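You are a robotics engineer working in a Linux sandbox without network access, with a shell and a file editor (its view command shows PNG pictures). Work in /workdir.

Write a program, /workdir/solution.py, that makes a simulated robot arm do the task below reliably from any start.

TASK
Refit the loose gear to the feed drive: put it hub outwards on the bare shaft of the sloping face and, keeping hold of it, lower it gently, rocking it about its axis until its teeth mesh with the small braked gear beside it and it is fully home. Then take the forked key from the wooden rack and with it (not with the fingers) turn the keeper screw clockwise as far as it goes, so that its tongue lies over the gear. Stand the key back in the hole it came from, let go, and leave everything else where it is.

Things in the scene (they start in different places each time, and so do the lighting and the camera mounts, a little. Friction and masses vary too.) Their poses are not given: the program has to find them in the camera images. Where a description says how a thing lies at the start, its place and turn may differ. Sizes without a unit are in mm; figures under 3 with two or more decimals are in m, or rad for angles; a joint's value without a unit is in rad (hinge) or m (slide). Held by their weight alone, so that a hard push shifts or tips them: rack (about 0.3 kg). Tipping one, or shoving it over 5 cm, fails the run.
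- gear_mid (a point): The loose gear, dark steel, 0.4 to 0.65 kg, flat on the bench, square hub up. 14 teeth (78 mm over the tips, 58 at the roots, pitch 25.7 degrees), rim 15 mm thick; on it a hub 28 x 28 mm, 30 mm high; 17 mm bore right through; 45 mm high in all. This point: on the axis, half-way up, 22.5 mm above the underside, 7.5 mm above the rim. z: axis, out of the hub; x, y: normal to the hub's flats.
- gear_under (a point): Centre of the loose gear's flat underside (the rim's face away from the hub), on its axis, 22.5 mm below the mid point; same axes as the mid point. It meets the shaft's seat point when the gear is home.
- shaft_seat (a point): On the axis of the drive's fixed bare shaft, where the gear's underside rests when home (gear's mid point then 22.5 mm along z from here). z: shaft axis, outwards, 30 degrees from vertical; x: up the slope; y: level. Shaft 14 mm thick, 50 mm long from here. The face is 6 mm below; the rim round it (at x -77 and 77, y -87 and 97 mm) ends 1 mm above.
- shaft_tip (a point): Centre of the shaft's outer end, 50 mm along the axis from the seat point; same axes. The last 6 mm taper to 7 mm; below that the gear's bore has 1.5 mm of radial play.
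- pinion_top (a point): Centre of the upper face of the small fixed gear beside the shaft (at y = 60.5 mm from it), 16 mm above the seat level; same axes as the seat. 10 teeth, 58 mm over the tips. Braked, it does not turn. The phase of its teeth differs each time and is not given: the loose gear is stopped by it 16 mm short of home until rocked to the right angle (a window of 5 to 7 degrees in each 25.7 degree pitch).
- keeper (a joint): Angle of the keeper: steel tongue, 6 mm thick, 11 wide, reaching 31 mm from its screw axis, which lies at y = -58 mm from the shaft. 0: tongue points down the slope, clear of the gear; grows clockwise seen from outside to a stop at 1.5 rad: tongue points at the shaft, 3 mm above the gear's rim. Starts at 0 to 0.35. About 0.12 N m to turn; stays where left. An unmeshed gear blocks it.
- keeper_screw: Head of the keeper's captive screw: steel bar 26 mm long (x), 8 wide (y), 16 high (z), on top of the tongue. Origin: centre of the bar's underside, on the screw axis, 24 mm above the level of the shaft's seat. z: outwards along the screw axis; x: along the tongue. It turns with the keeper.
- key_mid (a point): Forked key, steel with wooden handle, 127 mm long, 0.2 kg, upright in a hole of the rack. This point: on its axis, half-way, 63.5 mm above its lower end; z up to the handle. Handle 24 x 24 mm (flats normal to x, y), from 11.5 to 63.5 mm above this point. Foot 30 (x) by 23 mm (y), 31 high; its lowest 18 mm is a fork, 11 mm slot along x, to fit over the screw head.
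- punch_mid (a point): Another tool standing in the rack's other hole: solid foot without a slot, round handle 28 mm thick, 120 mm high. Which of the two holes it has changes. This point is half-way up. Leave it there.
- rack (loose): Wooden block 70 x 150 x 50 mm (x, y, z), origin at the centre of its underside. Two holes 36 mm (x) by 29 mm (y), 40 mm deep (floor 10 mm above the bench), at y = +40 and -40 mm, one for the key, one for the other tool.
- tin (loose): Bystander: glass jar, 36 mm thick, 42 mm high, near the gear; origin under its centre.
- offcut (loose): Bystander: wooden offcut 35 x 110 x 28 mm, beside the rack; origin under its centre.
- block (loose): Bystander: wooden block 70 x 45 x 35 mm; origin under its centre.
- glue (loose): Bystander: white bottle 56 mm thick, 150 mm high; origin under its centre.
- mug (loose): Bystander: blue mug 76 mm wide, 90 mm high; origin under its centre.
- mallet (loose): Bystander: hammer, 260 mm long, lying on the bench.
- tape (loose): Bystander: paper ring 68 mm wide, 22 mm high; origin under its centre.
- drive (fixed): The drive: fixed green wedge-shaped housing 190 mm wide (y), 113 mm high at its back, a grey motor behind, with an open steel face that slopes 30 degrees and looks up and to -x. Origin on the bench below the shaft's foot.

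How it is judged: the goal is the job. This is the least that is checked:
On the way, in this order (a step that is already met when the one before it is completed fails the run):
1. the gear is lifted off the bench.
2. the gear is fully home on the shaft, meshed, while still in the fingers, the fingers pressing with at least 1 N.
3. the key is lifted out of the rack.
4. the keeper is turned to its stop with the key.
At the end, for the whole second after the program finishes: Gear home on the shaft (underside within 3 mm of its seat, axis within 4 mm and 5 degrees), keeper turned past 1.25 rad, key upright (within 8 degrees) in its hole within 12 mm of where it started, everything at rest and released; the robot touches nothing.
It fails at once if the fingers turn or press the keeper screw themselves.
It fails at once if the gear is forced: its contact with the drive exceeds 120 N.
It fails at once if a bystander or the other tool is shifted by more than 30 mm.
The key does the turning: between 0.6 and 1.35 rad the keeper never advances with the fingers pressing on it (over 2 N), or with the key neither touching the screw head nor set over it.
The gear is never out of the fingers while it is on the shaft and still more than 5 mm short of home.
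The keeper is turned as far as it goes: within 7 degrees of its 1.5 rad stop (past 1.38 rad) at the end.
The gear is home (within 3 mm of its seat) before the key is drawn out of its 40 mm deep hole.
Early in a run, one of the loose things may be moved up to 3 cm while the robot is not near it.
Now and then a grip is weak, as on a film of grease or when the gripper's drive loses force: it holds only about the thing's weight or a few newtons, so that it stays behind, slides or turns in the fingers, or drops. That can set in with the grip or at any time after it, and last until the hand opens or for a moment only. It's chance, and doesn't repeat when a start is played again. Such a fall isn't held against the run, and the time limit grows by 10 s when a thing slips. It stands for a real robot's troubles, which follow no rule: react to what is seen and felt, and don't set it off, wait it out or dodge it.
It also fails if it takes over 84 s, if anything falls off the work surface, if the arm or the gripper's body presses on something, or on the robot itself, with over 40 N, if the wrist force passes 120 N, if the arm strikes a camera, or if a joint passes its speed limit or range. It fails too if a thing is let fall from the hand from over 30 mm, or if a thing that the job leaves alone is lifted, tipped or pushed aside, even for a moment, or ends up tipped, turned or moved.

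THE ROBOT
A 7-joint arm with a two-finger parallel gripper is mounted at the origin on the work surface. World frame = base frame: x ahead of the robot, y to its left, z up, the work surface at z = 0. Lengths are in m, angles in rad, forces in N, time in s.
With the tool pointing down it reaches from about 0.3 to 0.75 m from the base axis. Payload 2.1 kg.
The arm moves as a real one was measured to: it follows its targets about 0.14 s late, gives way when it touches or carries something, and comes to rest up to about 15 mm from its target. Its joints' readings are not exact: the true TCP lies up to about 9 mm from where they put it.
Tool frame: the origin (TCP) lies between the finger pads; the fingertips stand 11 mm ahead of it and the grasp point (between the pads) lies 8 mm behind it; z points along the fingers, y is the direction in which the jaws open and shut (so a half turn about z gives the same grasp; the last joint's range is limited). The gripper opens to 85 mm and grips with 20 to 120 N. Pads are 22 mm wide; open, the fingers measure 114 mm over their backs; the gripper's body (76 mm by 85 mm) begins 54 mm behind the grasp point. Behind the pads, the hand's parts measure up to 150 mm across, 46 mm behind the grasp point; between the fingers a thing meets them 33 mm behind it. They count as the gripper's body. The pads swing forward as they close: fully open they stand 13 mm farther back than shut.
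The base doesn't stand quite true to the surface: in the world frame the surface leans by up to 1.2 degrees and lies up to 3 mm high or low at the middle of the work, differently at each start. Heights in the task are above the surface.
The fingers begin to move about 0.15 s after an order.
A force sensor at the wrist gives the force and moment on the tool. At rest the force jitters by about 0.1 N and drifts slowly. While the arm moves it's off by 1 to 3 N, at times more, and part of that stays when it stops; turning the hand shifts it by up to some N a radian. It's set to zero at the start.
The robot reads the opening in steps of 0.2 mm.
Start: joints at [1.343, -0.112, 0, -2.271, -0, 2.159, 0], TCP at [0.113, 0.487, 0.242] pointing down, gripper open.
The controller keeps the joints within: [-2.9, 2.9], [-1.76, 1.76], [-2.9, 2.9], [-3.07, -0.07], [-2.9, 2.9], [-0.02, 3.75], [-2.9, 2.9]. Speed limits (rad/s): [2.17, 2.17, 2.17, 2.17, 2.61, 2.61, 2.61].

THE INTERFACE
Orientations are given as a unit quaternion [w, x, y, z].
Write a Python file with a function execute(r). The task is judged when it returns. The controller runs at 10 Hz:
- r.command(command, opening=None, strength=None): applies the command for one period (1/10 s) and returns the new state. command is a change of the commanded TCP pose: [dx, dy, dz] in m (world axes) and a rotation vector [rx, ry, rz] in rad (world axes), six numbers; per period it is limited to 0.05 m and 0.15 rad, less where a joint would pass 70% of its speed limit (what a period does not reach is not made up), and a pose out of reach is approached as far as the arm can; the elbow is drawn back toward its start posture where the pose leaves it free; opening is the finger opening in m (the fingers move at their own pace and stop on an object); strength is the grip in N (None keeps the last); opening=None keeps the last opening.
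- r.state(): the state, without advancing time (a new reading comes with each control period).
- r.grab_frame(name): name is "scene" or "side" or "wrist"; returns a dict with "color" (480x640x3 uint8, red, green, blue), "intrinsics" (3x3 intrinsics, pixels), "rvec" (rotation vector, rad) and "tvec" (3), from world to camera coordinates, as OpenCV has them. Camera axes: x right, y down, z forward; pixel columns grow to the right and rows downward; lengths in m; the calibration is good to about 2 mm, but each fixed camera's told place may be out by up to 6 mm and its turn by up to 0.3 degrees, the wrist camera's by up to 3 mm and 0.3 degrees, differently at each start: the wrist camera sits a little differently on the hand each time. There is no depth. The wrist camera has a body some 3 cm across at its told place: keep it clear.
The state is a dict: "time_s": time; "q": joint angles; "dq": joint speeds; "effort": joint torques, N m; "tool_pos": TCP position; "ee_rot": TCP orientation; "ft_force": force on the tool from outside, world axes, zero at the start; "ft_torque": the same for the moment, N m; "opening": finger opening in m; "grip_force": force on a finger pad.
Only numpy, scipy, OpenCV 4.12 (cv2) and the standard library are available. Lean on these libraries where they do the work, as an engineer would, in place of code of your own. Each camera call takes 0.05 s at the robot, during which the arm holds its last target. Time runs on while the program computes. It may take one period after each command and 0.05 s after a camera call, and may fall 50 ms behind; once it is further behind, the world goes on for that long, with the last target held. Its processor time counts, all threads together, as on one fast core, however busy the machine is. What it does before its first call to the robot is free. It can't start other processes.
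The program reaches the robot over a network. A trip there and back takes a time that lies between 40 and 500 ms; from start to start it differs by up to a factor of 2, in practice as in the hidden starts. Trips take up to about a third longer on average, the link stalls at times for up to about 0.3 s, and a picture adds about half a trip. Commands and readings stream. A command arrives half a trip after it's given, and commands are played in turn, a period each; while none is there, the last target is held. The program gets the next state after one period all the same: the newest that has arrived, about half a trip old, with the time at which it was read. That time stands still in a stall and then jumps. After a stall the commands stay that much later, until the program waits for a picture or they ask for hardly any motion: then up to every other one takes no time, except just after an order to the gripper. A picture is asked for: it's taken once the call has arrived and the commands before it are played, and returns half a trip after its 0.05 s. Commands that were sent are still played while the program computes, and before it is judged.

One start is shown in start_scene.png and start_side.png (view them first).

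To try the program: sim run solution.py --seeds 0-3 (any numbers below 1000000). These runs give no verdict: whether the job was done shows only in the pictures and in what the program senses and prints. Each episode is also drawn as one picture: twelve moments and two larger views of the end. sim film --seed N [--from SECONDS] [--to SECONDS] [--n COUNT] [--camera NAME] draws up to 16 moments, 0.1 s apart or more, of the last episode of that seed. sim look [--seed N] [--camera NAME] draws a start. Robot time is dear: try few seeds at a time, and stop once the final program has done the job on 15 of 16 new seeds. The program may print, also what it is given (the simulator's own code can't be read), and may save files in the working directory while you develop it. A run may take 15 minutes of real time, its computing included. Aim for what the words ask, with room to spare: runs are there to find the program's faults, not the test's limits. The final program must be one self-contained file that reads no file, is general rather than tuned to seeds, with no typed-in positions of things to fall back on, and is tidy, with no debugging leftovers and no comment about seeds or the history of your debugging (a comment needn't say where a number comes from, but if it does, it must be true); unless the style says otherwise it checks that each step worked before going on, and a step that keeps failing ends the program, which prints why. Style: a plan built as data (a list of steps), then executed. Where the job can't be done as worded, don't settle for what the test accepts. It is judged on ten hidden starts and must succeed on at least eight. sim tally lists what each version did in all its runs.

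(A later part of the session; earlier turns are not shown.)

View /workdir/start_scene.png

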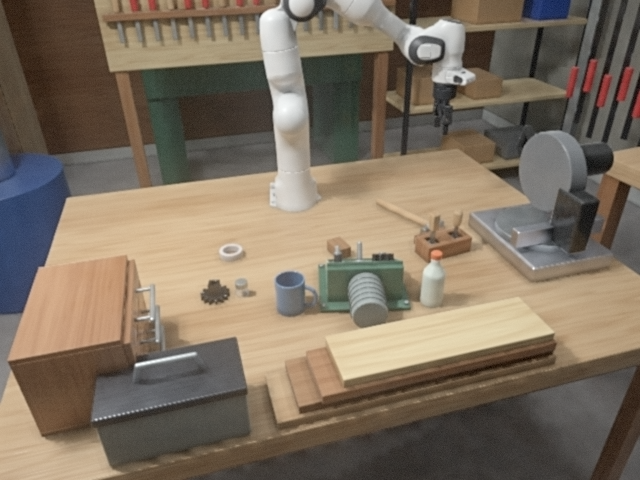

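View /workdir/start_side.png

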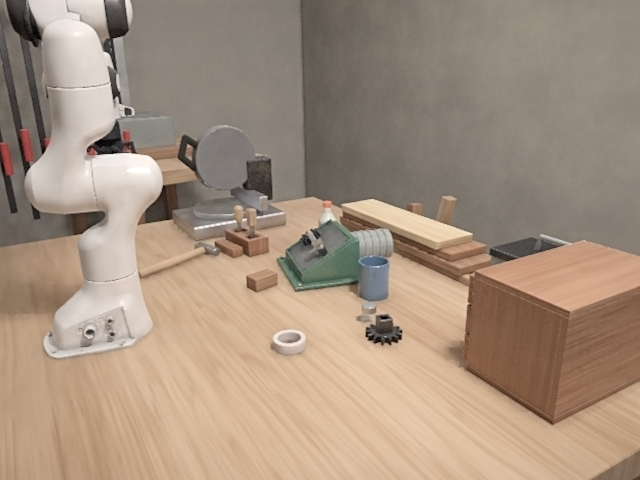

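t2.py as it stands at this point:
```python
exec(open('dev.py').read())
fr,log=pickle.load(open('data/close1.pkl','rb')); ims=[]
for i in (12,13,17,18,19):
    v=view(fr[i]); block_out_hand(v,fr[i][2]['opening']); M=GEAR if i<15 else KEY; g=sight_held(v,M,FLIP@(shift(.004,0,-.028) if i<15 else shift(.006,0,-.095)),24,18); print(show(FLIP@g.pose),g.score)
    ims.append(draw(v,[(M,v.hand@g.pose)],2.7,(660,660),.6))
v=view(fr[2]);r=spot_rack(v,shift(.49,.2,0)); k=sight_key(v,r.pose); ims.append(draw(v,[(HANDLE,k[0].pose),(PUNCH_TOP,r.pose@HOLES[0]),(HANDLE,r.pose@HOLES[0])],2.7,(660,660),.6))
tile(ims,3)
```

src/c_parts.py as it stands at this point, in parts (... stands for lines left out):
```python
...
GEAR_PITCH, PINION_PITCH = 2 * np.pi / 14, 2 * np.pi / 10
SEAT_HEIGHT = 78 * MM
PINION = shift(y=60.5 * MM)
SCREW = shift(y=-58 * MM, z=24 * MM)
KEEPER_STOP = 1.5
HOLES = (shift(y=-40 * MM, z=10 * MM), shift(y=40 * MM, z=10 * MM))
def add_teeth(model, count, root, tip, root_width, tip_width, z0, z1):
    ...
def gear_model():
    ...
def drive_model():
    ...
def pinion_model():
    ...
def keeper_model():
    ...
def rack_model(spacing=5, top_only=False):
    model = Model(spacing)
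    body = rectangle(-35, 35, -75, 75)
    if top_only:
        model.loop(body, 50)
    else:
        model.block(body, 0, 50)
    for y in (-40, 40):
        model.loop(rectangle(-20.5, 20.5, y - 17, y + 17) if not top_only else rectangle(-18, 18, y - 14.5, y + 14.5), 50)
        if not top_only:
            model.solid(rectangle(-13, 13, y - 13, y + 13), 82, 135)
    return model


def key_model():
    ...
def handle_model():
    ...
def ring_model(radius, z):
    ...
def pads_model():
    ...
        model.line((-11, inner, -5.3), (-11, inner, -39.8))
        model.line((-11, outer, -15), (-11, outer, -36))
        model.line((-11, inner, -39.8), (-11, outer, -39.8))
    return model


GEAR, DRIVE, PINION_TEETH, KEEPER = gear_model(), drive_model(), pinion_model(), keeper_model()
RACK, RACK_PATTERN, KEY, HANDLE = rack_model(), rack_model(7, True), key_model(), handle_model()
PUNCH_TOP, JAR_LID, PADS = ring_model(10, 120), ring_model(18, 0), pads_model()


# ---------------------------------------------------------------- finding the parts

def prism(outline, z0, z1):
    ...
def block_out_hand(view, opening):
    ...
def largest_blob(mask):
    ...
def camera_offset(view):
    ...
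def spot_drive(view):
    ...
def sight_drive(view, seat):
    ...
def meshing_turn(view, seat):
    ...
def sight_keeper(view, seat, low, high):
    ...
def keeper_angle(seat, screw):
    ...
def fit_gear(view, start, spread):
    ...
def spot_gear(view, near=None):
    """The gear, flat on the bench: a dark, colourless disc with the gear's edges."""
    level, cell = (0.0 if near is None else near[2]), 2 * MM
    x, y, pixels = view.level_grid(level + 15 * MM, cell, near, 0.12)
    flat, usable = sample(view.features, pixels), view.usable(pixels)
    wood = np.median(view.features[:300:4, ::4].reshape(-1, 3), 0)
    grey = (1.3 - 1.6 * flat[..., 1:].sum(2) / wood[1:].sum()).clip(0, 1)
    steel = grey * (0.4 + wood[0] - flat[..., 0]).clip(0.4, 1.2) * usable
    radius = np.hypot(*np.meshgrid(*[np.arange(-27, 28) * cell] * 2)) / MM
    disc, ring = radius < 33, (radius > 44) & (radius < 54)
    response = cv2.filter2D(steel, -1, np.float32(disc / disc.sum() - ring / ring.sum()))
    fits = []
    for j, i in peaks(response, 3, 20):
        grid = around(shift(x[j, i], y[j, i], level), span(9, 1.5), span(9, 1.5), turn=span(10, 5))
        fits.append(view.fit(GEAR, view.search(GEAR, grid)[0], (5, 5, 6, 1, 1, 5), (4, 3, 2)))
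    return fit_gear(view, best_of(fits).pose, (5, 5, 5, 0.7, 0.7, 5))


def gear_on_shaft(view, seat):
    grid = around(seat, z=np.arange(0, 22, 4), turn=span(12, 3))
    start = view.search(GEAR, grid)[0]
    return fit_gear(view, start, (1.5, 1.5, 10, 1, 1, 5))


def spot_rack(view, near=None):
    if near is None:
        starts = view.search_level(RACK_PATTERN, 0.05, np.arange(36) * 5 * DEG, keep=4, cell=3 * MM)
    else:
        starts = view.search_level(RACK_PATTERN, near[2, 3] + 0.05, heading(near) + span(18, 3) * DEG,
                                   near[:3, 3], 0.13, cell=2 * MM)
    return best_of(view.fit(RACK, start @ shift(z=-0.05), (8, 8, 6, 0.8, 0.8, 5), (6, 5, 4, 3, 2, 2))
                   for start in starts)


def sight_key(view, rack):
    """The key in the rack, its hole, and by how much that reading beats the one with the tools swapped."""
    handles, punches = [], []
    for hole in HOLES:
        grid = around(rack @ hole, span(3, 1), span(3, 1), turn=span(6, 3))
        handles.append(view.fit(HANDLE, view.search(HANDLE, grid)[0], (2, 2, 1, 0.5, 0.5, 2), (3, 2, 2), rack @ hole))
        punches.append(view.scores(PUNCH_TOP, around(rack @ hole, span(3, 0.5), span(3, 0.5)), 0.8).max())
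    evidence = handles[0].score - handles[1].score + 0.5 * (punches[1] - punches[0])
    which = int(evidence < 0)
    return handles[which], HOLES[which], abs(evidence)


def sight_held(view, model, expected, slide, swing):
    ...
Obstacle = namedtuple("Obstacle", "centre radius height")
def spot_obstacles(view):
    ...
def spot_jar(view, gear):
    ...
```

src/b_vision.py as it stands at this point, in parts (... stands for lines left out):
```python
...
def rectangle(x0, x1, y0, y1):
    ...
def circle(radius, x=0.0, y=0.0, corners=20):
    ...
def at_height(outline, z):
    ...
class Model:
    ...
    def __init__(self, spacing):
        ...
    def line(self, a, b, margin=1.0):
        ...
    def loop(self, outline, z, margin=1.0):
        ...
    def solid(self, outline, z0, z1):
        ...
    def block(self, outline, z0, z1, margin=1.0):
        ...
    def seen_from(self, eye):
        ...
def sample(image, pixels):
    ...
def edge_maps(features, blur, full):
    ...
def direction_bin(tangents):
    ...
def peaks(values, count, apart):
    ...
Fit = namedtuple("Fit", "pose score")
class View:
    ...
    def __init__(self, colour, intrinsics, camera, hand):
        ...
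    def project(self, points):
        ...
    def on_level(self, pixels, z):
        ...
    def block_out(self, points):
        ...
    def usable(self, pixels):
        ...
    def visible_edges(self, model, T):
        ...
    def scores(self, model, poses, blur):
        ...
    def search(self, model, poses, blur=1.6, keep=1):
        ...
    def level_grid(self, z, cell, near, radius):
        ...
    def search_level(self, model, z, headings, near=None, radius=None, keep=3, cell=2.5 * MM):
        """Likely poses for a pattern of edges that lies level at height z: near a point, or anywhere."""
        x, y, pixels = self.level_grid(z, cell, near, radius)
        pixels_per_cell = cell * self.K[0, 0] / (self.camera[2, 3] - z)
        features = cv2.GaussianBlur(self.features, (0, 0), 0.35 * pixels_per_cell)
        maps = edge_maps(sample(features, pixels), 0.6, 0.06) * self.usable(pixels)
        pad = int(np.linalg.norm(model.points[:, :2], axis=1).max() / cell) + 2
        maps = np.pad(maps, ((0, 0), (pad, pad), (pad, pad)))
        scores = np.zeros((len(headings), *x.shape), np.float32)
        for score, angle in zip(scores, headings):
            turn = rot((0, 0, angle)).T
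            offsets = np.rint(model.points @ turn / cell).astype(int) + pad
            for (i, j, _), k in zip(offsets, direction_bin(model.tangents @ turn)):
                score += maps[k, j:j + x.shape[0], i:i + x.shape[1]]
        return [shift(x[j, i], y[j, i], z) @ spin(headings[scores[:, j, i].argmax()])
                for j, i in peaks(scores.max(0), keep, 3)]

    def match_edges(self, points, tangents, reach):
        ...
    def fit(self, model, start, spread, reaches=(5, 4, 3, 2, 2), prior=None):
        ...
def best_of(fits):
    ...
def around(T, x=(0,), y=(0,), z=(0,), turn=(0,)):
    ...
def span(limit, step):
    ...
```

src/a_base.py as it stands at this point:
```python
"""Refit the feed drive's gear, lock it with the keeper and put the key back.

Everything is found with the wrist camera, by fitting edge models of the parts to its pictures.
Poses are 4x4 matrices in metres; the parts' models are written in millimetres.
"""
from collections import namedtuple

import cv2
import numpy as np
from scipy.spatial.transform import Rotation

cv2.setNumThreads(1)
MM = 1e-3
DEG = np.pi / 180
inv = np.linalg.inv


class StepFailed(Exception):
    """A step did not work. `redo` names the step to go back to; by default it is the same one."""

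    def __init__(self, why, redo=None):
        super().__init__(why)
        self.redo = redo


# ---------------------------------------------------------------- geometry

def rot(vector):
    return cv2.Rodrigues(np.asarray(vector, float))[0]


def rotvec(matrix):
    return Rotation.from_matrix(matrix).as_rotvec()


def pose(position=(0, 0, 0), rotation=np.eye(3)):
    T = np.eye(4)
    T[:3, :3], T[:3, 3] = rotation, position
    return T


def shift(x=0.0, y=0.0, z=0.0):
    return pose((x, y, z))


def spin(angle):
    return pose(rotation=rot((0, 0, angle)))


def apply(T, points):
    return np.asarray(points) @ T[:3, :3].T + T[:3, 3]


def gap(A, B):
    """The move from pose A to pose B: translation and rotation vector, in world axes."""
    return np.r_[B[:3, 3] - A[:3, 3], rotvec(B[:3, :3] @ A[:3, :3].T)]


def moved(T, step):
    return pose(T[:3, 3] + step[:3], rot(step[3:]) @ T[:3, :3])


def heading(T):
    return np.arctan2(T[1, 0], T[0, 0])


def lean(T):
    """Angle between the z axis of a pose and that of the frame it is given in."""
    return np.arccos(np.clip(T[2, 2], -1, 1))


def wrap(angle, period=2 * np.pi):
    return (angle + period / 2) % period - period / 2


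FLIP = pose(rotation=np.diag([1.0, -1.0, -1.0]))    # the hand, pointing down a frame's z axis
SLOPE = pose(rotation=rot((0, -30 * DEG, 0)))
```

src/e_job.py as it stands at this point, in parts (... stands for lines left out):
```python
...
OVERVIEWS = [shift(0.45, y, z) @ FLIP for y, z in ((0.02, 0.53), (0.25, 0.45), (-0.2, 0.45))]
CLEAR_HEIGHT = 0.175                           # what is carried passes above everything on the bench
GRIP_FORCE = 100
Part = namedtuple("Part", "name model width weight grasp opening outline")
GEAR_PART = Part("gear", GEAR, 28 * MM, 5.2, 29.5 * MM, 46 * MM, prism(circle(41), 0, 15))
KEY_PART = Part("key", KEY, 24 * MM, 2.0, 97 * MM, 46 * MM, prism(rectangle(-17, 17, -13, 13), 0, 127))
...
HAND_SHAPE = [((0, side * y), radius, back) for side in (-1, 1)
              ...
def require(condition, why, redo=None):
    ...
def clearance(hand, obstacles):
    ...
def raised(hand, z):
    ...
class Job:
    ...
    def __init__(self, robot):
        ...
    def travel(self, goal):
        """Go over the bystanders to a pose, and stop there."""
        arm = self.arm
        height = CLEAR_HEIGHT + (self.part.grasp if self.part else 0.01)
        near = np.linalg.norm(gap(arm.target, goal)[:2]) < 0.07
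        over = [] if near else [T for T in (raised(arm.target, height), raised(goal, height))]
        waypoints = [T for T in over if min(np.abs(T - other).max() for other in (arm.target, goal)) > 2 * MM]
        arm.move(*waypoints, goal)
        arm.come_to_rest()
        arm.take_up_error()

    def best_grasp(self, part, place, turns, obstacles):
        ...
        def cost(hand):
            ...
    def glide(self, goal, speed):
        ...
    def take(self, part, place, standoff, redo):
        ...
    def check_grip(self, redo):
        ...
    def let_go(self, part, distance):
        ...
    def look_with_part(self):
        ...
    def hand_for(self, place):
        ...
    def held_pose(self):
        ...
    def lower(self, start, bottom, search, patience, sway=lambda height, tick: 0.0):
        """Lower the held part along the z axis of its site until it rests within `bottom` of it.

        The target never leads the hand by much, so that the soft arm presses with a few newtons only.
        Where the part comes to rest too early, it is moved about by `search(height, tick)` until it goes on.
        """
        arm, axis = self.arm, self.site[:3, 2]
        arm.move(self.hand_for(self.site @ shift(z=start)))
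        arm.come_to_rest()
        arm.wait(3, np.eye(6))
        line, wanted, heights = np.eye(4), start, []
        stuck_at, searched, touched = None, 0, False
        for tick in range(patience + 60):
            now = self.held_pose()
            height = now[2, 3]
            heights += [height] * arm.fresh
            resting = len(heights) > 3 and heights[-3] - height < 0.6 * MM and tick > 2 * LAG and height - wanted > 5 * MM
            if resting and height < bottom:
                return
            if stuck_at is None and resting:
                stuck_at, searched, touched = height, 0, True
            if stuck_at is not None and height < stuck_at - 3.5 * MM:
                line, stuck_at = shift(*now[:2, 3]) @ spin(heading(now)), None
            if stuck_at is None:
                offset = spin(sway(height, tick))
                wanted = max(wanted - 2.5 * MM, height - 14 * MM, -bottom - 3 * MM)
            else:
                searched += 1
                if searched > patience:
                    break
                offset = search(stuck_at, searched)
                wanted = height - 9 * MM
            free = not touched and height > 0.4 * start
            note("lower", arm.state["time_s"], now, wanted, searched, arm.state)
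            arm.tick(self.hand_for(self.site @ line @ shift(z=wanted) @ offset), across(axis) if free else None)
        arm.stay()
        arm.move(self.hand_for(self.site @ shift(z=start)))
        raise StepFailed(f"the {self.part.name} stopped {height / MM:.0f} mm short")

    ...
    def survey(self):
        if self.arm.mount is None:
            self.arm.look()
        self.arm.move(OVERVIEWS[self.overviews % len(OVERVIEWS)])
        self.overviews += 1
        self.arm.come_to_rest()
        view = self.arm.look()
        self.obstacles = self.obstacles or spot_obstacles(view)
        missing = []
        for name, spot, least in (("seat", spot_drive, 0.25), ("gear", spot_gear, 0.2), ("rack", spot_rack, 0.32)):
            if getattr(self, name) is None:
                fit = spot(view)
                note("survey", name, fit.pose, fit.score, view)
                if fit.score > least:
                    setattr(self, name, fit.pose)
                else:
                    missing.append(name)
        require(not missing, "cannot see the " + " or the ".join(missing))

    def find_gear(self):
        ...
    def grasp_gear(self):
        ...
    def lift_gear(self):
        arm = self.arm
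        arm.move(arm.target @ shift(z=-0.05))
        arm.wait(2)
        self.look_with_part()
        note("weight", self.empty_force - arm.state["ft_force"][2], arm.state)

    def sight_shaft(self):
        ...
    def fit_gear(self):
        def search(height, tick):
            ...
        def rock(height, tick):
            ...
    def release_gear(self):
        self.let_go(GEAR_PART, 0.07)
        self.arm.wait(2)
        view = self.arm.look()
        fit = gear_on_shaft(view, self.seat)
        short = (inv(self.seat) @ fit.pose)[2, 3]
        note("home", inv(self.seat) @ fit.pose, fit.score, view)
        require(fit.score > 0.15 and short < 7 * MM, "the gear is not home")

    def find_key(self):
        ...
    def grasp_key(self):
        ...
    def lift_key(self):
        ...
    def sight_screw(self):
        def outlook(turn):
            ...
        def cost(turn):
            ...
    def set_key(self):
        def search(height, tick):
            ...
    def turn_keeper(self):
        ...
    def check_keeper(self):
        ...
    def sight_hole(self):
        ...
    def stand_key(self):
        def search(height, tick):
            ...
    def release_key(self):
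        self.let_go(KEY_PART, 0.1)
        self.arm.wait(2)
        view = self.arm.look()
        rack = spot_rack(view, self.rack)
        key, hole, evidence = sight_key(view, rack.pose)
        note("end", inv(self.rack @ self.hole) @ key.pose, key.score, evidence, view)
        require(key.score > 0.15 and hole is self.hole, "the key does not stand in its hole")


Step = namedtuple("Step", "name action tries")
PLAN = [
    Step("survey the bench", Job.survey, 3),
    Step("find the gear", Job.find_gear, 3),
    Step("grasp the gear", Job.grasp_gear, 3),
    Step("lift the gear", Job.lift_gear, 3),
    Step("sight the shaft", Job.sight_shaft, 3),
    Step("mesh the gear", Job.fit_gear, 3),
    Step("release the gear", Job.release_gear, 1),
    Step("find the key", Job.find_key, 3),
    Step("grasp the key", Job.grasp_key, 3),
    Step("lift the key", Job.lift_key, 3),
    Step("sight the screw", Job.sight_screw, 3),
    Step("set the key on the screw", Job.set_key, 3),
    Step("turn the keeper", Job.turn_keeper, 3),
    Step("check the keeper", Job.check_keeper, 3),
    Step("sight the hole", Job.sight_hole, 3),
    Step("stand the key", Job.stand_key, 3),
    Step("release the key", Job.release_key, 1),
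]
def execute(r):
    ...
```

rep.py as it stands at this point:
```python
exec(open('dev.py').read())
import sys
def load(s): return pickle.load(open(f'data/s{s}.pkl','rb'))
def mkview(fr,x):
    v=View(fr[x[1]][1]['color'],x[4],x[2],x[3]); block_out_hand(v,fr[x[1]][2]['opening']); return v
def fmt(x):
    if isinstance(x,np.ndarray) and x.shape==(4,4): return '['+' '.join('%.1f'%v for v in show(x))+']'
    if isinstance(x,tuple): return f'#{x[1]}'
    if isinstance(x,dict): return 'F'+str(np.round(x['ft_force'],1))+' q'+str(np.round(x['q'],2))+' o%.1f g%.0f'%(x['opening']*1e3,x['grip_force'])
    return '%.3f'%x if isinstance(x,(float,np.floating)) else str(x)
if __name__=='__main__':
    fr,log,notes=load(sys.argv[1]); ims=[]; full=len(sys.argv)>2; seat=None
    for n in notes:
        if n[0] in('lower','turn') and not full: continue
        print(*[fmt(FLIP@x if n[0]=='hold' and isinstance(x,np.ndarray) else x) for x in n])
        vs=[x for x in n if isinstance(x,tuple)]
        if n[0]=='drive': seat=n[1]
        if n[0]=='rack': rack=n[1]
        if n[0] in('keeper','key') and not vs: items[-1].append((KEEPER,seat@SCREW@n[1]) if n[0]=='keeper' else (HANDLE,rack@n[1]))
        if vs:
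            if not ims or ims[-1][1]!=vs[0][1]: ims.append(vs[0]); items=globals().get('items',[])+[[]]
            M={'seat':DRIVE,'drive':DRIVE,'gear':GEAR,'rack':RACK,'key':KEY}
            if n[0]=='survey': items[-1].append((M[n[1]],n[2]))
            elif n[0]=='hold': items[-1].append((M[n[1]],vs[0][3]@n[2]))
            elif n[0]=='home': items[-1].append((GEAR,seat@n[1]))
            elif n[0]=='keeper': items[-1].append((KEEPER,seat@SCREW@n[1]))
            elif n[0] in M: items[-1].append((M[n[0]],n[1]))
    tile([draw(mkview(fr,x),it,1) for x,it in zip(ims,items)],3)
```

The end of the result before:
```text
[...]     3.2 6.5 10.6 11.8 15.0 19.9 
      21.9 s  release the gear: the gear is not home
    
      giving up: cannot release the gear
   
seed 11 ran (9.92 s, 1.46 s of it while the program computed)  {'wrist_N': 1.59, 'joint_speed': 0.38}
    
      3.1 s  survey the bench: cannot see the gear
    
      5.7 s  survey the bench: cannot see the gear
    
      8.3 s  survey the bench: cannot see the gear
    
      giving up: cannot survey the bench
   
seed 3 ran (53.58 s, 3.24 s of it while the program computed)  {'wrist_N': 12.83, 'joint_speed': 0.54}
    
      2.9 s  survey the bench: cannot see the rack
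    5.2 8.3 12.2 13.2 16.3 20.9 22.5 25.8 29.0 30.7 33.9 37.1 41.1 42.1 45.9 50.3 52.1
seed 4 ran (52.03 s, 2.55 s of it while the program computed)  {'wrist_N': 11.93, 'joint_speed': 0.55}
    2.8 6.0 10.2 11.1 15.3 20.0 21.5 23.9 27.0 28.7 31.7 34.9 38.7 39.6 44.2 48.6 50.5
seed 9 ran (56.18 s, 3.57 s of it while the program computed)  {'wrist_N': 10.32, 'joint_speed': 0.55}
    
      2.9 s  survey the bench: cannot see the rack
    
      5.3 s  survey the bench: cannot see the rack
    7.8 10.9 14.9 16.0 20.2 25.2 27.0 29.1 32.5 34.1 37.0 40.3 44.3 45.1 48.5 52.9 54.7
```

```bash
cd /workdir; python3 rep.py 8 full | cut -c1-150; cp m.png m8.png; python3 rep.py 11; cp m.png m11.png; python3 rep.py 3;  cp m.png m3.png; python3 rep.py 9; python3 rep.py 4 >/dev/null;  python3 rep.py 9 >/dev/null; python3 -c "
import cv2,numpy as np
cv2.imwrite('m.png',np.vstack([cv2.imread('m8.png'),cv2.imread('m11.png'),cv2.imread('m3.png')[:480],cv2.imread('m.png')[:480]]))"
```

View /workdir/m.png

```text
survey seat [489.6 59.4 79.3 3.8 -29.7 11.5] 0.498 #1
survey gear [440.0 304.8 -5.6 0.3 -0.5 133.6] 0.205 #1
survey rack [364.0 -347.2 -2.0 -0.0 -0.2 152.0] 0.582 #1
gear [436.2 300.0 -0.1 1.5 -0.0 133.5] 0.446 #2
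hold gear [0.8 0.5 -30.3 -0.0 -0.1 179.7] [-0.2 0.0 -31.3 0.0 0.0 180.0] 0.541 #3
weight 4.788 F[ 0.4  1.1 -5.5] q[ 0.61  0.24 -0.01 -2.28  0.03  2.51  1.38] o26.3 g101
hold gear [0.7 0.6 -30.0 -0.1 -0.3 179.8] [0.8 0.5 -30.3 -0.0 -0.1 179.7] 0.449 #4
drive [488.2 56.3 83.0 3.8 -30.0 11.6] 0.611 #4
lower 16.392 [-2.2 -1.9 71.3 -0.2 0.2 -0.3] 0.068 0 F[-0.5  0.7 -5.6] q[ 0.37 -0.34 -0.4  -2.97 -0.32  3.16 -0.02] o26.3 g101
lower 16.500 [-2.2 -1.7 71.4 -0.2 0.2 -0.3] 0.065 0 F[-0.4  0.9 -5.5] q[ 0.37 -0.34 -0.4  -2.97 -0.32  3.16 -0.03] o26.3 g101
lower 16.600 [-2.1 -1.6 71.0 -0.1 0.2 -0.2] 0.062 0 F[-0.4  1.1 -5.5] q[ 0.37 -0.34 -0.4  -2.97 -0.32  3.16 -0.03] o26.3 g101
lower 16.700 [-1.8 -1.4 69.9 -0.1 0.2 -0.1] 0.060 0 F[-0.3  1.2 -5.3] q[ 0.37 -0.34 -0.4  -2.97 -0.32  3.17 -0.03] o26.3 g101
lower 16.783 [-1.5 -0.7 68.3 -0.0 0.2 -0.0] 0.057 0 F[-0.5  1.4 -5. ] q[ 0.37 -0.33 -0.4  -2.96 -0.32  3.18 -0.03] o26.3 g101
lower 16.892 [-1.0 0.9 65.7 0.1 0.2 -0.0] 0.055 0 F[-0.2  1.3 -5.4] q[ 0.37 -0.31 -0.4  -2.96 -0.32  3.19 -0.03] o26.3 g101
lower 16.992 [-0.5 1.8 62.9 0.2 0.1 0.0] 0.052 0 F[-0.2  0.6 -5.6] q[ 0.37 -0.3  -0.4  -2.96 -0.32  3.2  -0.03] o26.3 g101
lower 17.100 [-0.2 2.2 59.9 0.2 0.0 0.1] 0.050 0 F[-0.3  1.6 -4.8] q[ 0.37 -0.28 -0.41 -2.95 -0.32  3.21 -0.03] o26.3 g101
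lower 17.200 [-0.0 2.0 57.2 0.3 0.0 0.2] 0.047 0 F[-0.3  1.2 -5.3] q[ 0.38 -0.27 -0.41 -2.95 -0.32  3.22 -0.03] o26.3 g101
lower 17.300 [-0.0 1.7 54.6 0.2 -0.0 0.3] 0.045 0 F[-0.3  0.9 -5.7] q[ 0.39 -0.26 -0.42 -2.95 -0.32  3.22 -0.03] o26.3 g101
lower 17.400 [-0.0 1.4 52.1 0.2 -0.0 0.4] 0.042 0 F[ 0.2  1.5 -5.7] q[ 0.4  -0.24 -0.43 -2.94 -0.32  3.23 -0.03] o26.3 g101
lower 17.500 [0.0 1.3 49.6 0.2 -0.0 0.5] 0.040 0 F[-0.6  0.3 -5.6] q[ 0.41 -0.23 -0.44 -2.94 -0.32  3.24 -0.03] o26.3 g101
lower 17.592 [0.1 1.2 47.4 0.2 -0.0 0.5] 0.037 0 F[-0.7  0.8 -5.5] q[ 0.42 -0.22 -0.45 -2.94 -0.32  3.25 -0.03] o26.3 g101
lower 17.600 [0.1 1.2 47.2 0.2 -0.0 0.6] 0.035 0 F[-0.8  0.8 -5.6] q[ 0.42 -0.22 -0.45 -2.94 -0.32  3.25 -0.03] o26.3 g101
lower 17.800 [0.3 1.3 42.4 0.2 -0.0 0.7] 0.032 0 F[-0.1  0.9 -6. ] q[ 0.44 -0.2  -0.47 -2.93 -0.32  3.27 -0.03] o26.3 g101
lower 17.900 [0.4 1.3 40.6 0.2 -0.1 0.8] 0.030 0 F[-0.7  0.8 -5.6] q[ 0.45 -0.19 -0.48 -2.93 -0.32  3.27 -0.03] o26.3 g101
lower 18.000 [0.2 1.1 39.0 0.2 -0.0 0.8] 0.027 0 F[-0.3  0.8 -5.4] q[ 0.46 -0.18 -0.49 -2.92 -0.32  3.28 -0.03] o26.3 g101
lower 18.100 [-0.0 0.5 37.1 0.1 0.0 0.7] 0.025 0 F[-0.2  1.  -5.2] q[ 0.48 -0.17 -0.51 -2.92 -0.32  3.29 -0.03] o26.3 g101
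lower 18.192 [-0.1 -0.3 35.1 0.0 0.0 0.7] 0.022 0 F[-0.6  0.7 -5.5] q[ 0.51 -0.16 -0.53 -2.92 -0.32  3.3  -0.03] o26.3 g101
lower 18.300 [-0.1 -0.9 32.5 -0.1 0.1 0.6] 0.020 0 F[ 0.2  1.  -5.4] q[ 0.54 -0.15 -0.56 -2.91 -0.32  3.3  -0.03] o26.3 g101
lower 18.392 [-0.0 -1.1 30.1 -0.1 0.1 0.4] 0.017 0 F[-0.1  0.9 -5.6] q[ 0.57 -0.14 -0.59 -2.91 -0.32  3.31 -0.02] o26.3 g101
lower 18.492 [0.0 -0.9 27.5 -0.1 0.0 0.1] 0.015 0 F[-0.6  0.7 -5. ] q[ 0.6  -0.13 -0.62 -2.91 -0.32  3.32 -0.01] o26.3 g101
lower 18.592 [0.0 -0.6 24.9 -0.0 0.0 -0.2] 0.012 0 F[ 0.   1.1 -5.5] q[ 0.63 -0.12 -0.65 -2.9  -0.32  3.33 -0.  ] o26.3 g101
lower 18.700 [-0.0 -0.3 22.2 -0.0 0.0 -0.8] 0.010 0 F[-0.1  0.9 -5.7] q[ 0.67 -0.1  -0.7  -2.9  -0.34  3.34  0.02] o26.3 g101
lower 18.792 [-0.0 -0.4 20.0 -0.0 0.0 -1.3] 0.007 0 F[-0.   0.8 -5.4] q[ 0.7  -0.09 -0.73 -2.89 -0.37  3.34  0.06] o26.3 g101
lower 18.892 [-0.2 -1.0 17.7 -0.1 0.0 -0.6] 0.005 0 F[-0.1  1.2 -5.4] q[ 0.73 -0.08 -0.77 -2.88 -0.42  3.35  0.09] o26.3 g101
lower 19.000 [-0.1 -1.0 15.3 -0.1 0.1 0.3] 0.002 0 F[-0.5  0.7 -4.9] q[ 0.76 -0.06 -0.81 -2.87 -0.49  3.36  0.13] o26.3 g101
lower 19.100 [-0.2 -1.1 13.2 -0.1 0.1 0.5] -0.000 0 F[-0.9 -0.5 -4.8] q[ 0.76 -0.04 -0.84 -2.86 -0.56  3.37  0.19] o26.3 g101
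lower 19.200 [-0.0 -1.3 10.8 -0.1 -0.0 -0.2] -0.003 0 F[-1.  -1.7 -5.4] q[ 0.76 -0.02 -0.85 -2.84 -0.65  3.38  0.28] o26.3 g101
lower 19.300 [0.3 -1.0 8.2 -0.1 -0.1 -1.4] -0.005 0 F[-0.7 -0.1 -5.4] q[ 0.74  0.   -0.84 -2.83 -0.73  3.39  0.37] o26.3 g101
lower 19.400 [0.8 -0.9 5.4 -0.1 -0.2 -2.1] -0.008 0 F[-0.3  0.5 -4.6] q[ 0.71  0.02 -0.82 -2.82 -0.78  3.4   0.43] o26.3 g101
lower 19.492 [0.5 -0.6 2.6 -0.1 -0.1 -1.8] -0.009 0 F[-0.6  1.3 -5.6] q[ 0.67  0.04 -0.79 -2.81 -0.79  3.41  0.44] o26.3 g101
lower 19.583 [0.3 -0.6 -0.2 -0.1 -0.1 -1.4] -0.009 0 F[-0.6  0.7 -5.9] q[ 0.64  0.05 -0.76 -2.8  -0.79  3.42  0.44] o26.3 g101
lower 19.700 [-0.0 -0.6 -1.3 -0.2 0.1 -1.2] -0.009 0 F[-7.7  0.1  0.9] q[ 0.61  0.06 -0.72 -2.8  -0.79  3.44  0.43] o26.3 g102
lower 19.792 [-0.1 -0.6 -1.4 -0.3 0.2 -1.1] -0.009 0 F[-13.7  -2.1   7.8] q[ 0.58  0.06 -0.7  -2.8  -0.79  3.44  0.43] o26.3 g103
home [0.2 1.5 3.0 2.3 -1.4 100.7] 0.111 #5
survey seat [461.6 115.0 77.7 -2.0 -30.4 -8.7] 0.469 #1
survey gear [441.6 -354.6 -10.9 -0.2 -1.0 -6.6] 0.181 #1
survey rack [496.4 374.8 -0.4 -0.0 -0.4 23.6] 0.570 #1
survey gear [495.0 -71.3 -1.7 0.2 -1.1 71.8] 0.068 #2
survey gear [441.7 -354.6 -3.7 -0.3 -1.5 -6.4] 0.145 #3
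survey seat [544.9 -139.2 72.7 0.8 -31.1 2.7] 0.510 #1
survey gear [551.8 -389.9 -9.9 -0.4 -1.0 42.0] 0.224 #1
survey rack [794.4 -25.0 0.8 0.0 -0.1 -0.1] 0.230 #1
survey rack [551.2 183.3 -0.1 -0.7 -0.3 171.1] 0.527 #2
gear [547.9 -388.6 -1.7 -0.2 -0.9 41.7] 0.411 #3
hold gear [-0.1 0.1 -30.1 -0.1 -0.1 0.2] [0.3 0.0 -30.5 0.0 0.0 0.0] 0.563 #4
weight 4.090 F[ 0.1 -0.2 -5.1] q[-0.61  0.57 -0.02 -1.74  0.03  2.33 -1.37] o26.6 g101
hold gear [-0.3 -0.1 -29.6 -0.2 -0.1 0.2] [-0.1 0.1 -30.1 -0.1 -0.1 0.2] 0.544 #5
drive [539.8 -141.5 81.8 0.9 -31.5 2.7] 0.516 #5
home [-1.1 0.4 -3.3 0.2 0.7 3.7] 0.427 #6
rack [550.5 181.6 1.1 -0.1 -1.1 -8.6] 0.602 #7
key [0.5 40.2 9.7 -0.2 0.2 0.9] 0.285 0.165
hold key [0.7 0.2 -95.3 0.0 -0.1 0.3] [0.9 0.0 -95.2 0.0 0.0 0.0] 0.517 #8
weight 1.680 F[-0.2 -0.4 -2.2] q[ 0.31  0.22  0.08 -2.   -0.04  2.23  0.54] o22.8 g98
hold key [1.2 0.4 -95.3 -0.0 -0.4 0.5] [0.7 0.2 -95.3 0.0 -0.1 0.3] 0.573 #9
drive [539.9 -142.8 81.4 0.9 -31.4 2.6] 0.571 #9
keeper [0.3 -0.3 -0.0 -0.0 0.0 165.1] 0.632 0.260
hold key [0.8 0.6 -95.3 0.1 -0.3 0.9] [1.2 0.4 -95.3 -0.0 -0.4 0.5] 0.374 #10
keeper [-1.1 0.5 -0.0 0.0 -0.0 88.9] 0.614 1.590 #10
hold key [0.9 0.5 -95.3 0.2 -0.3 1.1] [0.8 0.6 -95.3 0.1 -0.3 0.9] 0.449 #11
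rack [550.3 181.9 1.2 0.2 -0.7 -8.5] 0.622 #11
end [-0.1 -1.1 0.2 -0.2 0.2 2.2] 0.384 0.316 #12
survey seat [625.3 -16.9 73.5 3.6 -29.6 11.4] 0.416 #1
survey gear [452.4 357.6 -4.0 -1.0 0.3 143.4] 0.245 #1
survey rack [808.6 -368.8 0.1 -0.0 -0.4 1.7] 0.163 #1
survey rack [379.1 573.6 -0.9 -0.1 -0.1 -0.6] 0.268 #2
survey rack [454.6 -255.8 4.3 0.8 0.2 169.4] 0.365 #3
gear [450.7 355.0 -1.5 1.4 0.5 143.5] 0.355 #4
hold gear [-0.2 0.3 -30.8 0.1 0.1 -179.9] [-0.5 0.0 -31.4 0.0 0.0 180.0] 0.481 #5
weight 3.583 F[-0.6 -0.3 -4.6] q[ 0.62  0.35  0.04 -2.1  -0.01  2.44  1.3 ] o26.3 g100
hold gear [-0.2 0.4 -30.6 -0.4 -0.2 179.8] [-0.2 0.3 -30.8 0.1 0.1 -179.9] 0.441 #6
drive [624.7 -20.6 79.8 3.2 -29.8 11.4] 0.523 #6
home [-2.3 -0.2 0.1 0.4 1.4 -3.3] 0.396 #7
rack [454.3 -257.2 4.2 -0.4 0.5 -10.5] 0.446 #8
key [0.5 -39.5 9.5 -0.1 -0.1 -3.0] 0.317 0.274
hold key [0.9 -0.3 -95.8 -0.0 0.2 0.4] [0.6 0.0 -95.5 0.0 0.0 0.0] 0.384 #9
weight 1.484 F[-0.9 -1.  -2.4] q[-0.53  0.05 -0.05 -2.21 -0.01  2.26 -0.34] o22.8 g98
hold key [1.5 -0.5 -96.0 -0.3 0.3 1.5] [0.9 -0.3 -95.8 -0.0 0.2 0.4] 0.422 #10
drive [624.9 -21.4 80.5 3.1 -29.2 11.7] 0.576 #10
keeper [-0.4 0.1 0.0 0.0 0.0 169.6] 0.682 0.181
hold key [0.9 -0.6 -96.1 -0.4 0.6 1.2] [1.5 -0.5 -96.0 -0.3 0.3 1.5] 0.433 #11
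keeper [-0.8 -0.0 -0.0 0.0 0.0 89.0] 0.612 1.589 #11
hold key [1.1 -0.4 -96.7 -0.4 0.6 0.5] [0.9 -0.6 -96.1 -0.4 0.6 1.2] 0.341 #12
rack [454.8 -258.0 4.5 -0.4 -0.3 -10.6] 0.461 #12
end [2.0 0.8 0.0 -0.0 0.1 1.8] 0.286 0.141 #13
```

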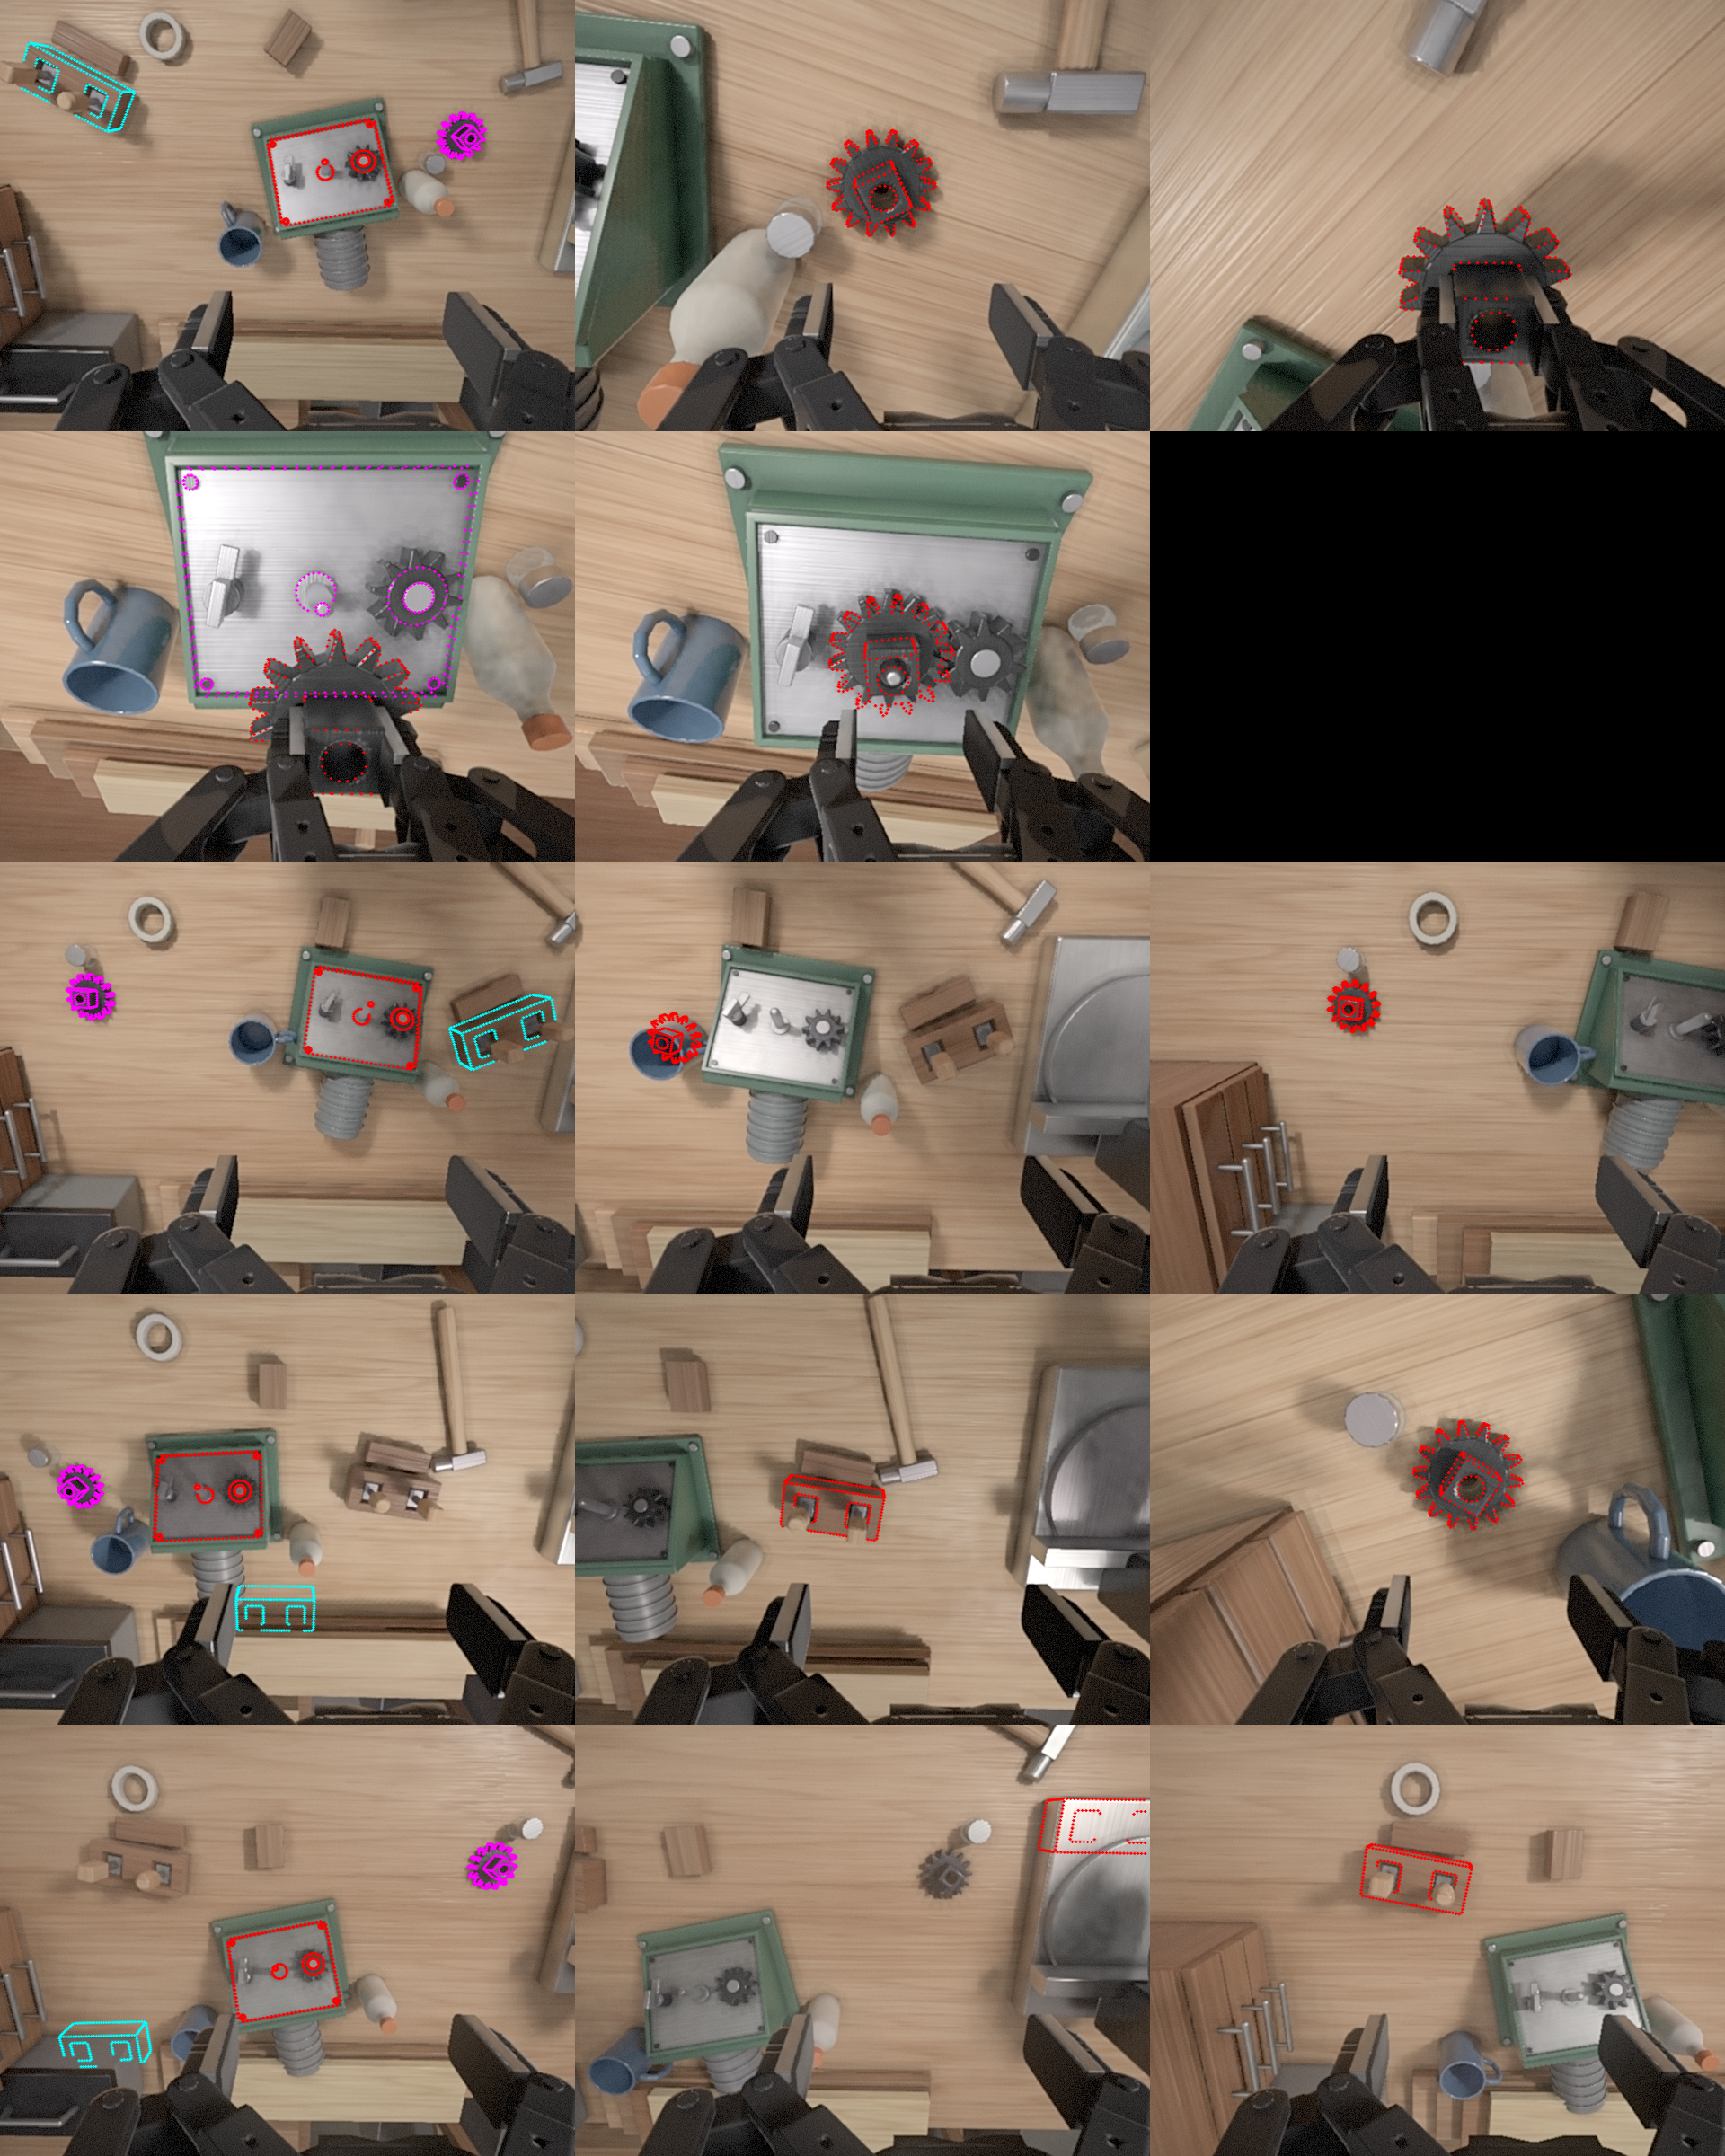

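```bash
cd /workdir; python3 - <<'E'
s=open('src/c_parts.py').read()
a=s.index("def spot_rack"); b=s.index("def sight_key")
s=s[:a]+'''def spot_rack(view, near=None):
    if near is None:
        starts = view.search_level(RACK_PATTERN, 0.05, np.arange(36) * 5 * DEG, keep=8, cell=2.5 * MM)
    else:
        starts = view.search_level(RACK_PATTERN, near[2, 3] + 0.05, heading(near) + span(18, 3) * DEG,
                                   near[:3, 3], 0.13, keep=4, cell=2 * MM)
    return best_of(view.fit(RACK, start @ shift(z=-0.05), (8, 8, 6, 0.8, 0.8, 5), (6, 5, 4, 3, 2, 2))
                   for start in starts)


'''+s[b:]
s=s.replace("    flat, usable = sample(view.features, pixels), view.usable(pixels)","    flat, usable = sample(view.features, pixels), view.usable(pixels) & (np.hypot(x, y) < REACH)")
s=s.replace('''        model.loop(rectangle(-20.5, 20.5, y - 17, y + 17) if not top_only else rectangle(-18, 18, y - 14.5, y + 14.5), 50)
        if not top_only:
''','''        model.loop(rectangle(-20.5, 20.5, y - 17, y + 17), 50)
        if not top_only:
''').replace("rack_model(7, True)","rack_model(6, True)")
open('src/c_parts.py','w').write(s)
s=open('src/b_vision.py').read()
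s=s.replace("0.6, 0.06) * self.usable(pixels)","0.7, 0.04) * (self.usable(pixels) & (np.hypot(x, y) < REACH))")
open('src/b_vision.py','w').write(s)
s=open('src/a_base.py').read()
s=s.replace("inv = np.linalg.inv\n","REACH = 0.76                                   # nothing is looked for farther from the base\ninv = np.linalg.inv\n")
open('src/a_base.py','w').write(s)
s=open('src/e_job.py').read()
s=s.replace('("gear", spot_gear, 0.2)','("gear", spot_gear, 0.12)').replace('spot_rack, 0.32','spot_rack, 0.3')
s=s.replace('''        self.arm.wait(2)
        view = self.arm.look()
        fit = gear_on_shaft(view, self.seat)
''','''        self.arm.come_to_rest()
        view = self.arm.look()
        self.seat = sight_drive(view, self.seat).pose
        note("drive", self.seat, 0.0, view)
        fit = gear_on_shaft(view, self.seat)
''')
s=s.replace("arm.wait(2)","arm.come_to_rest()")
open('src/e_job.py','w').write(s)
E
cat > t2.py <<'E'
exec(open('rep.py').read().split("if __name__")[0])
for s in (1,3,4,8,9,11):
    fr,log,notes=load(s); seen=set()
    for n in notes:
        if n[0]=='survey' and n[-1][1] not in seen:
            seen.add(n[-1][1]); v=mkview(fr,n[-1]); t=time.time(); f=spot_rack(v); t=time.time()-t
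            c=v.search_level(RACK_PATTERN, 0.05, np.arange(36) * 5 * DEG, keep=8); g=spot_gear(v)
            print(s,fmt(f.pose),fmt(f.score),[int(np.linalg.norm(x[:2,3]-f.pose[:2,3])*1e3) for x in c],fmt(t),fmt(g.pose),fmt(g.score))
        if n[0]=='drive': seat=n[1]
        if n[0]=='home': v=mkview(fr,n[-1]); d=sight_drive(v,seat); g=gear_on_shaft(v,d.pose); print('   home',fmt(inv(seat)@d.pose),fmt(d.score),fmt(inv(d.pose)@g.pose),fmt(g.score),np.round(fr[n[-1][1]][2]['dq'],2))
E
python3 t2.py
```

```text
1 [496.7 190.3 2.6 0.0 0.5 -0.7] 0.440 [2, 233, 8, 253, 5, 233, 242, 219] 0.564 [388.5 -386.1 -3.3 -0.5 -0.2 140.8] 0.249
   home [-0.5 -0.1 0.1 0.2 0.1 0.1] 0.527 [-1.3 0.1 -1.4 0.6 0.9 -9.0] 0.438 [-0.    0.    0.   -0.03 -0.01 -0.    0.  ]
3 [551.8 181.8 1.6 0.1 -0.0 170.9] 0.431 [1, 263, 8, 256, 263, 383, 251, 259] 0.369 [551.8 -389.9 -9.9 -0.4 -1.0 42.0] 0.224
3 [551.2 183.3 -0.1 -0.7 -0.3 171.1] 0.524 [2, 17, 269, 211, 214, 9, 411, 72] 0.311 [469.4 -190.5 -0.6 0.3 -0.5 -8.0] 0.112
   home [-0.5 0.1 0.3 -0.0 -0.1 -0.0] 0.573 [-0.6 0.3 -3.5 0.2 0.8 3.8] 0.428 [-0.   -0.   -0.   -0.02  0.    0.    0.  ]
4 [408.1 363.2 1.3 0.3 0.5 13.7] 0.518 [1, 460, 363, 378, 478, 422, 378, 386] 0.400 [485.5 -318.1 -8.4 -0.6 -0.5 51.9] 0.209
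   home [-0.2 0.2 0.1 -0.4 0.1 -0.0] 0.551 [-1.9 -0.2 0.2 -0.7 0.6 2.7] 0.401 [-0.05  0.    0.03 -0.02 -0.   -0.   -0.  ]
8 [364.0 -347.3 -2.0 -0.0 -0.2 152.0] 0.582 [0, 11, 498, 376, 19, 387, 9, 80] 0.459 [440.0 304.8 -5.6 0.3 -0.5 133.6] 0.205
   home [-0.7 0.2 -1.4 -0.2 0.1 -0.1] 0.601 [-1.8 -0.3 -1.0 -0.6 0.6 5.0] 0.392 [-0.    0.03 -0.   -0.01  0.    0.    0.  ]
9 [454.1 -252.5 0.9 0.5 0.1 169.9] 0.330 [1, 365, 258, 273, 11, 292, 24, 21] 0.364 [452.4 357.6 -4.0 -1.0 0.3 143.4] 0.245
9 [379.1 573.6 -0.8 -0.1 -0.1 -0.6] 0.268 [18, 605, 1, 23, 589, 599, 69, 583] 0.348 [584.4 -99.1 -2.3 -0.5 0.1 -2.6] 0.085
9 [454.6 -255.8 4.1 0.7 0.2 169.4] 0.366 [2, 350, 345, 288, 279, 7, 12, 312] 0.329 [679.3 -107.8 1.4 0.0 -0.1 85.2] 0.107
   home [-0.6 -0.5 1.4 -0.4 0.7 0.0] 0.517 [-1.6 0.2 -1.6 0.7 0.7 -3.3] 0.396 [ 0.04 -0.   -0.04 -0.02  0.    0.   -0.  ]
11 [496.4 374.8 -0.5 -0.0 -0.4 23.6] 0.568 [0, 7, 183, 16, 15, 8, 79, 185] 0.418 [441.6 -354.6 -10.9 -0.2 -1.0 -6.6] 0.181
11 [494.6 375.2 -0.0 0.1 -0.5 23.4] 0.645 [0, 198, 8, 19, 241, 224, 251, 330] 0.280 [405.8 211.3 -0.6 -0.2 -0.4 -3.2] 0.042
11 [332.3 93.8 2.4 2.7 -0.1 171.4] 0.312 [128, 134, 2, 142, 191, 127, 203, 166] 0.382 [441.7 -354.6 -3.7 -0.3 -1.5 -6.4] 0.145
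```

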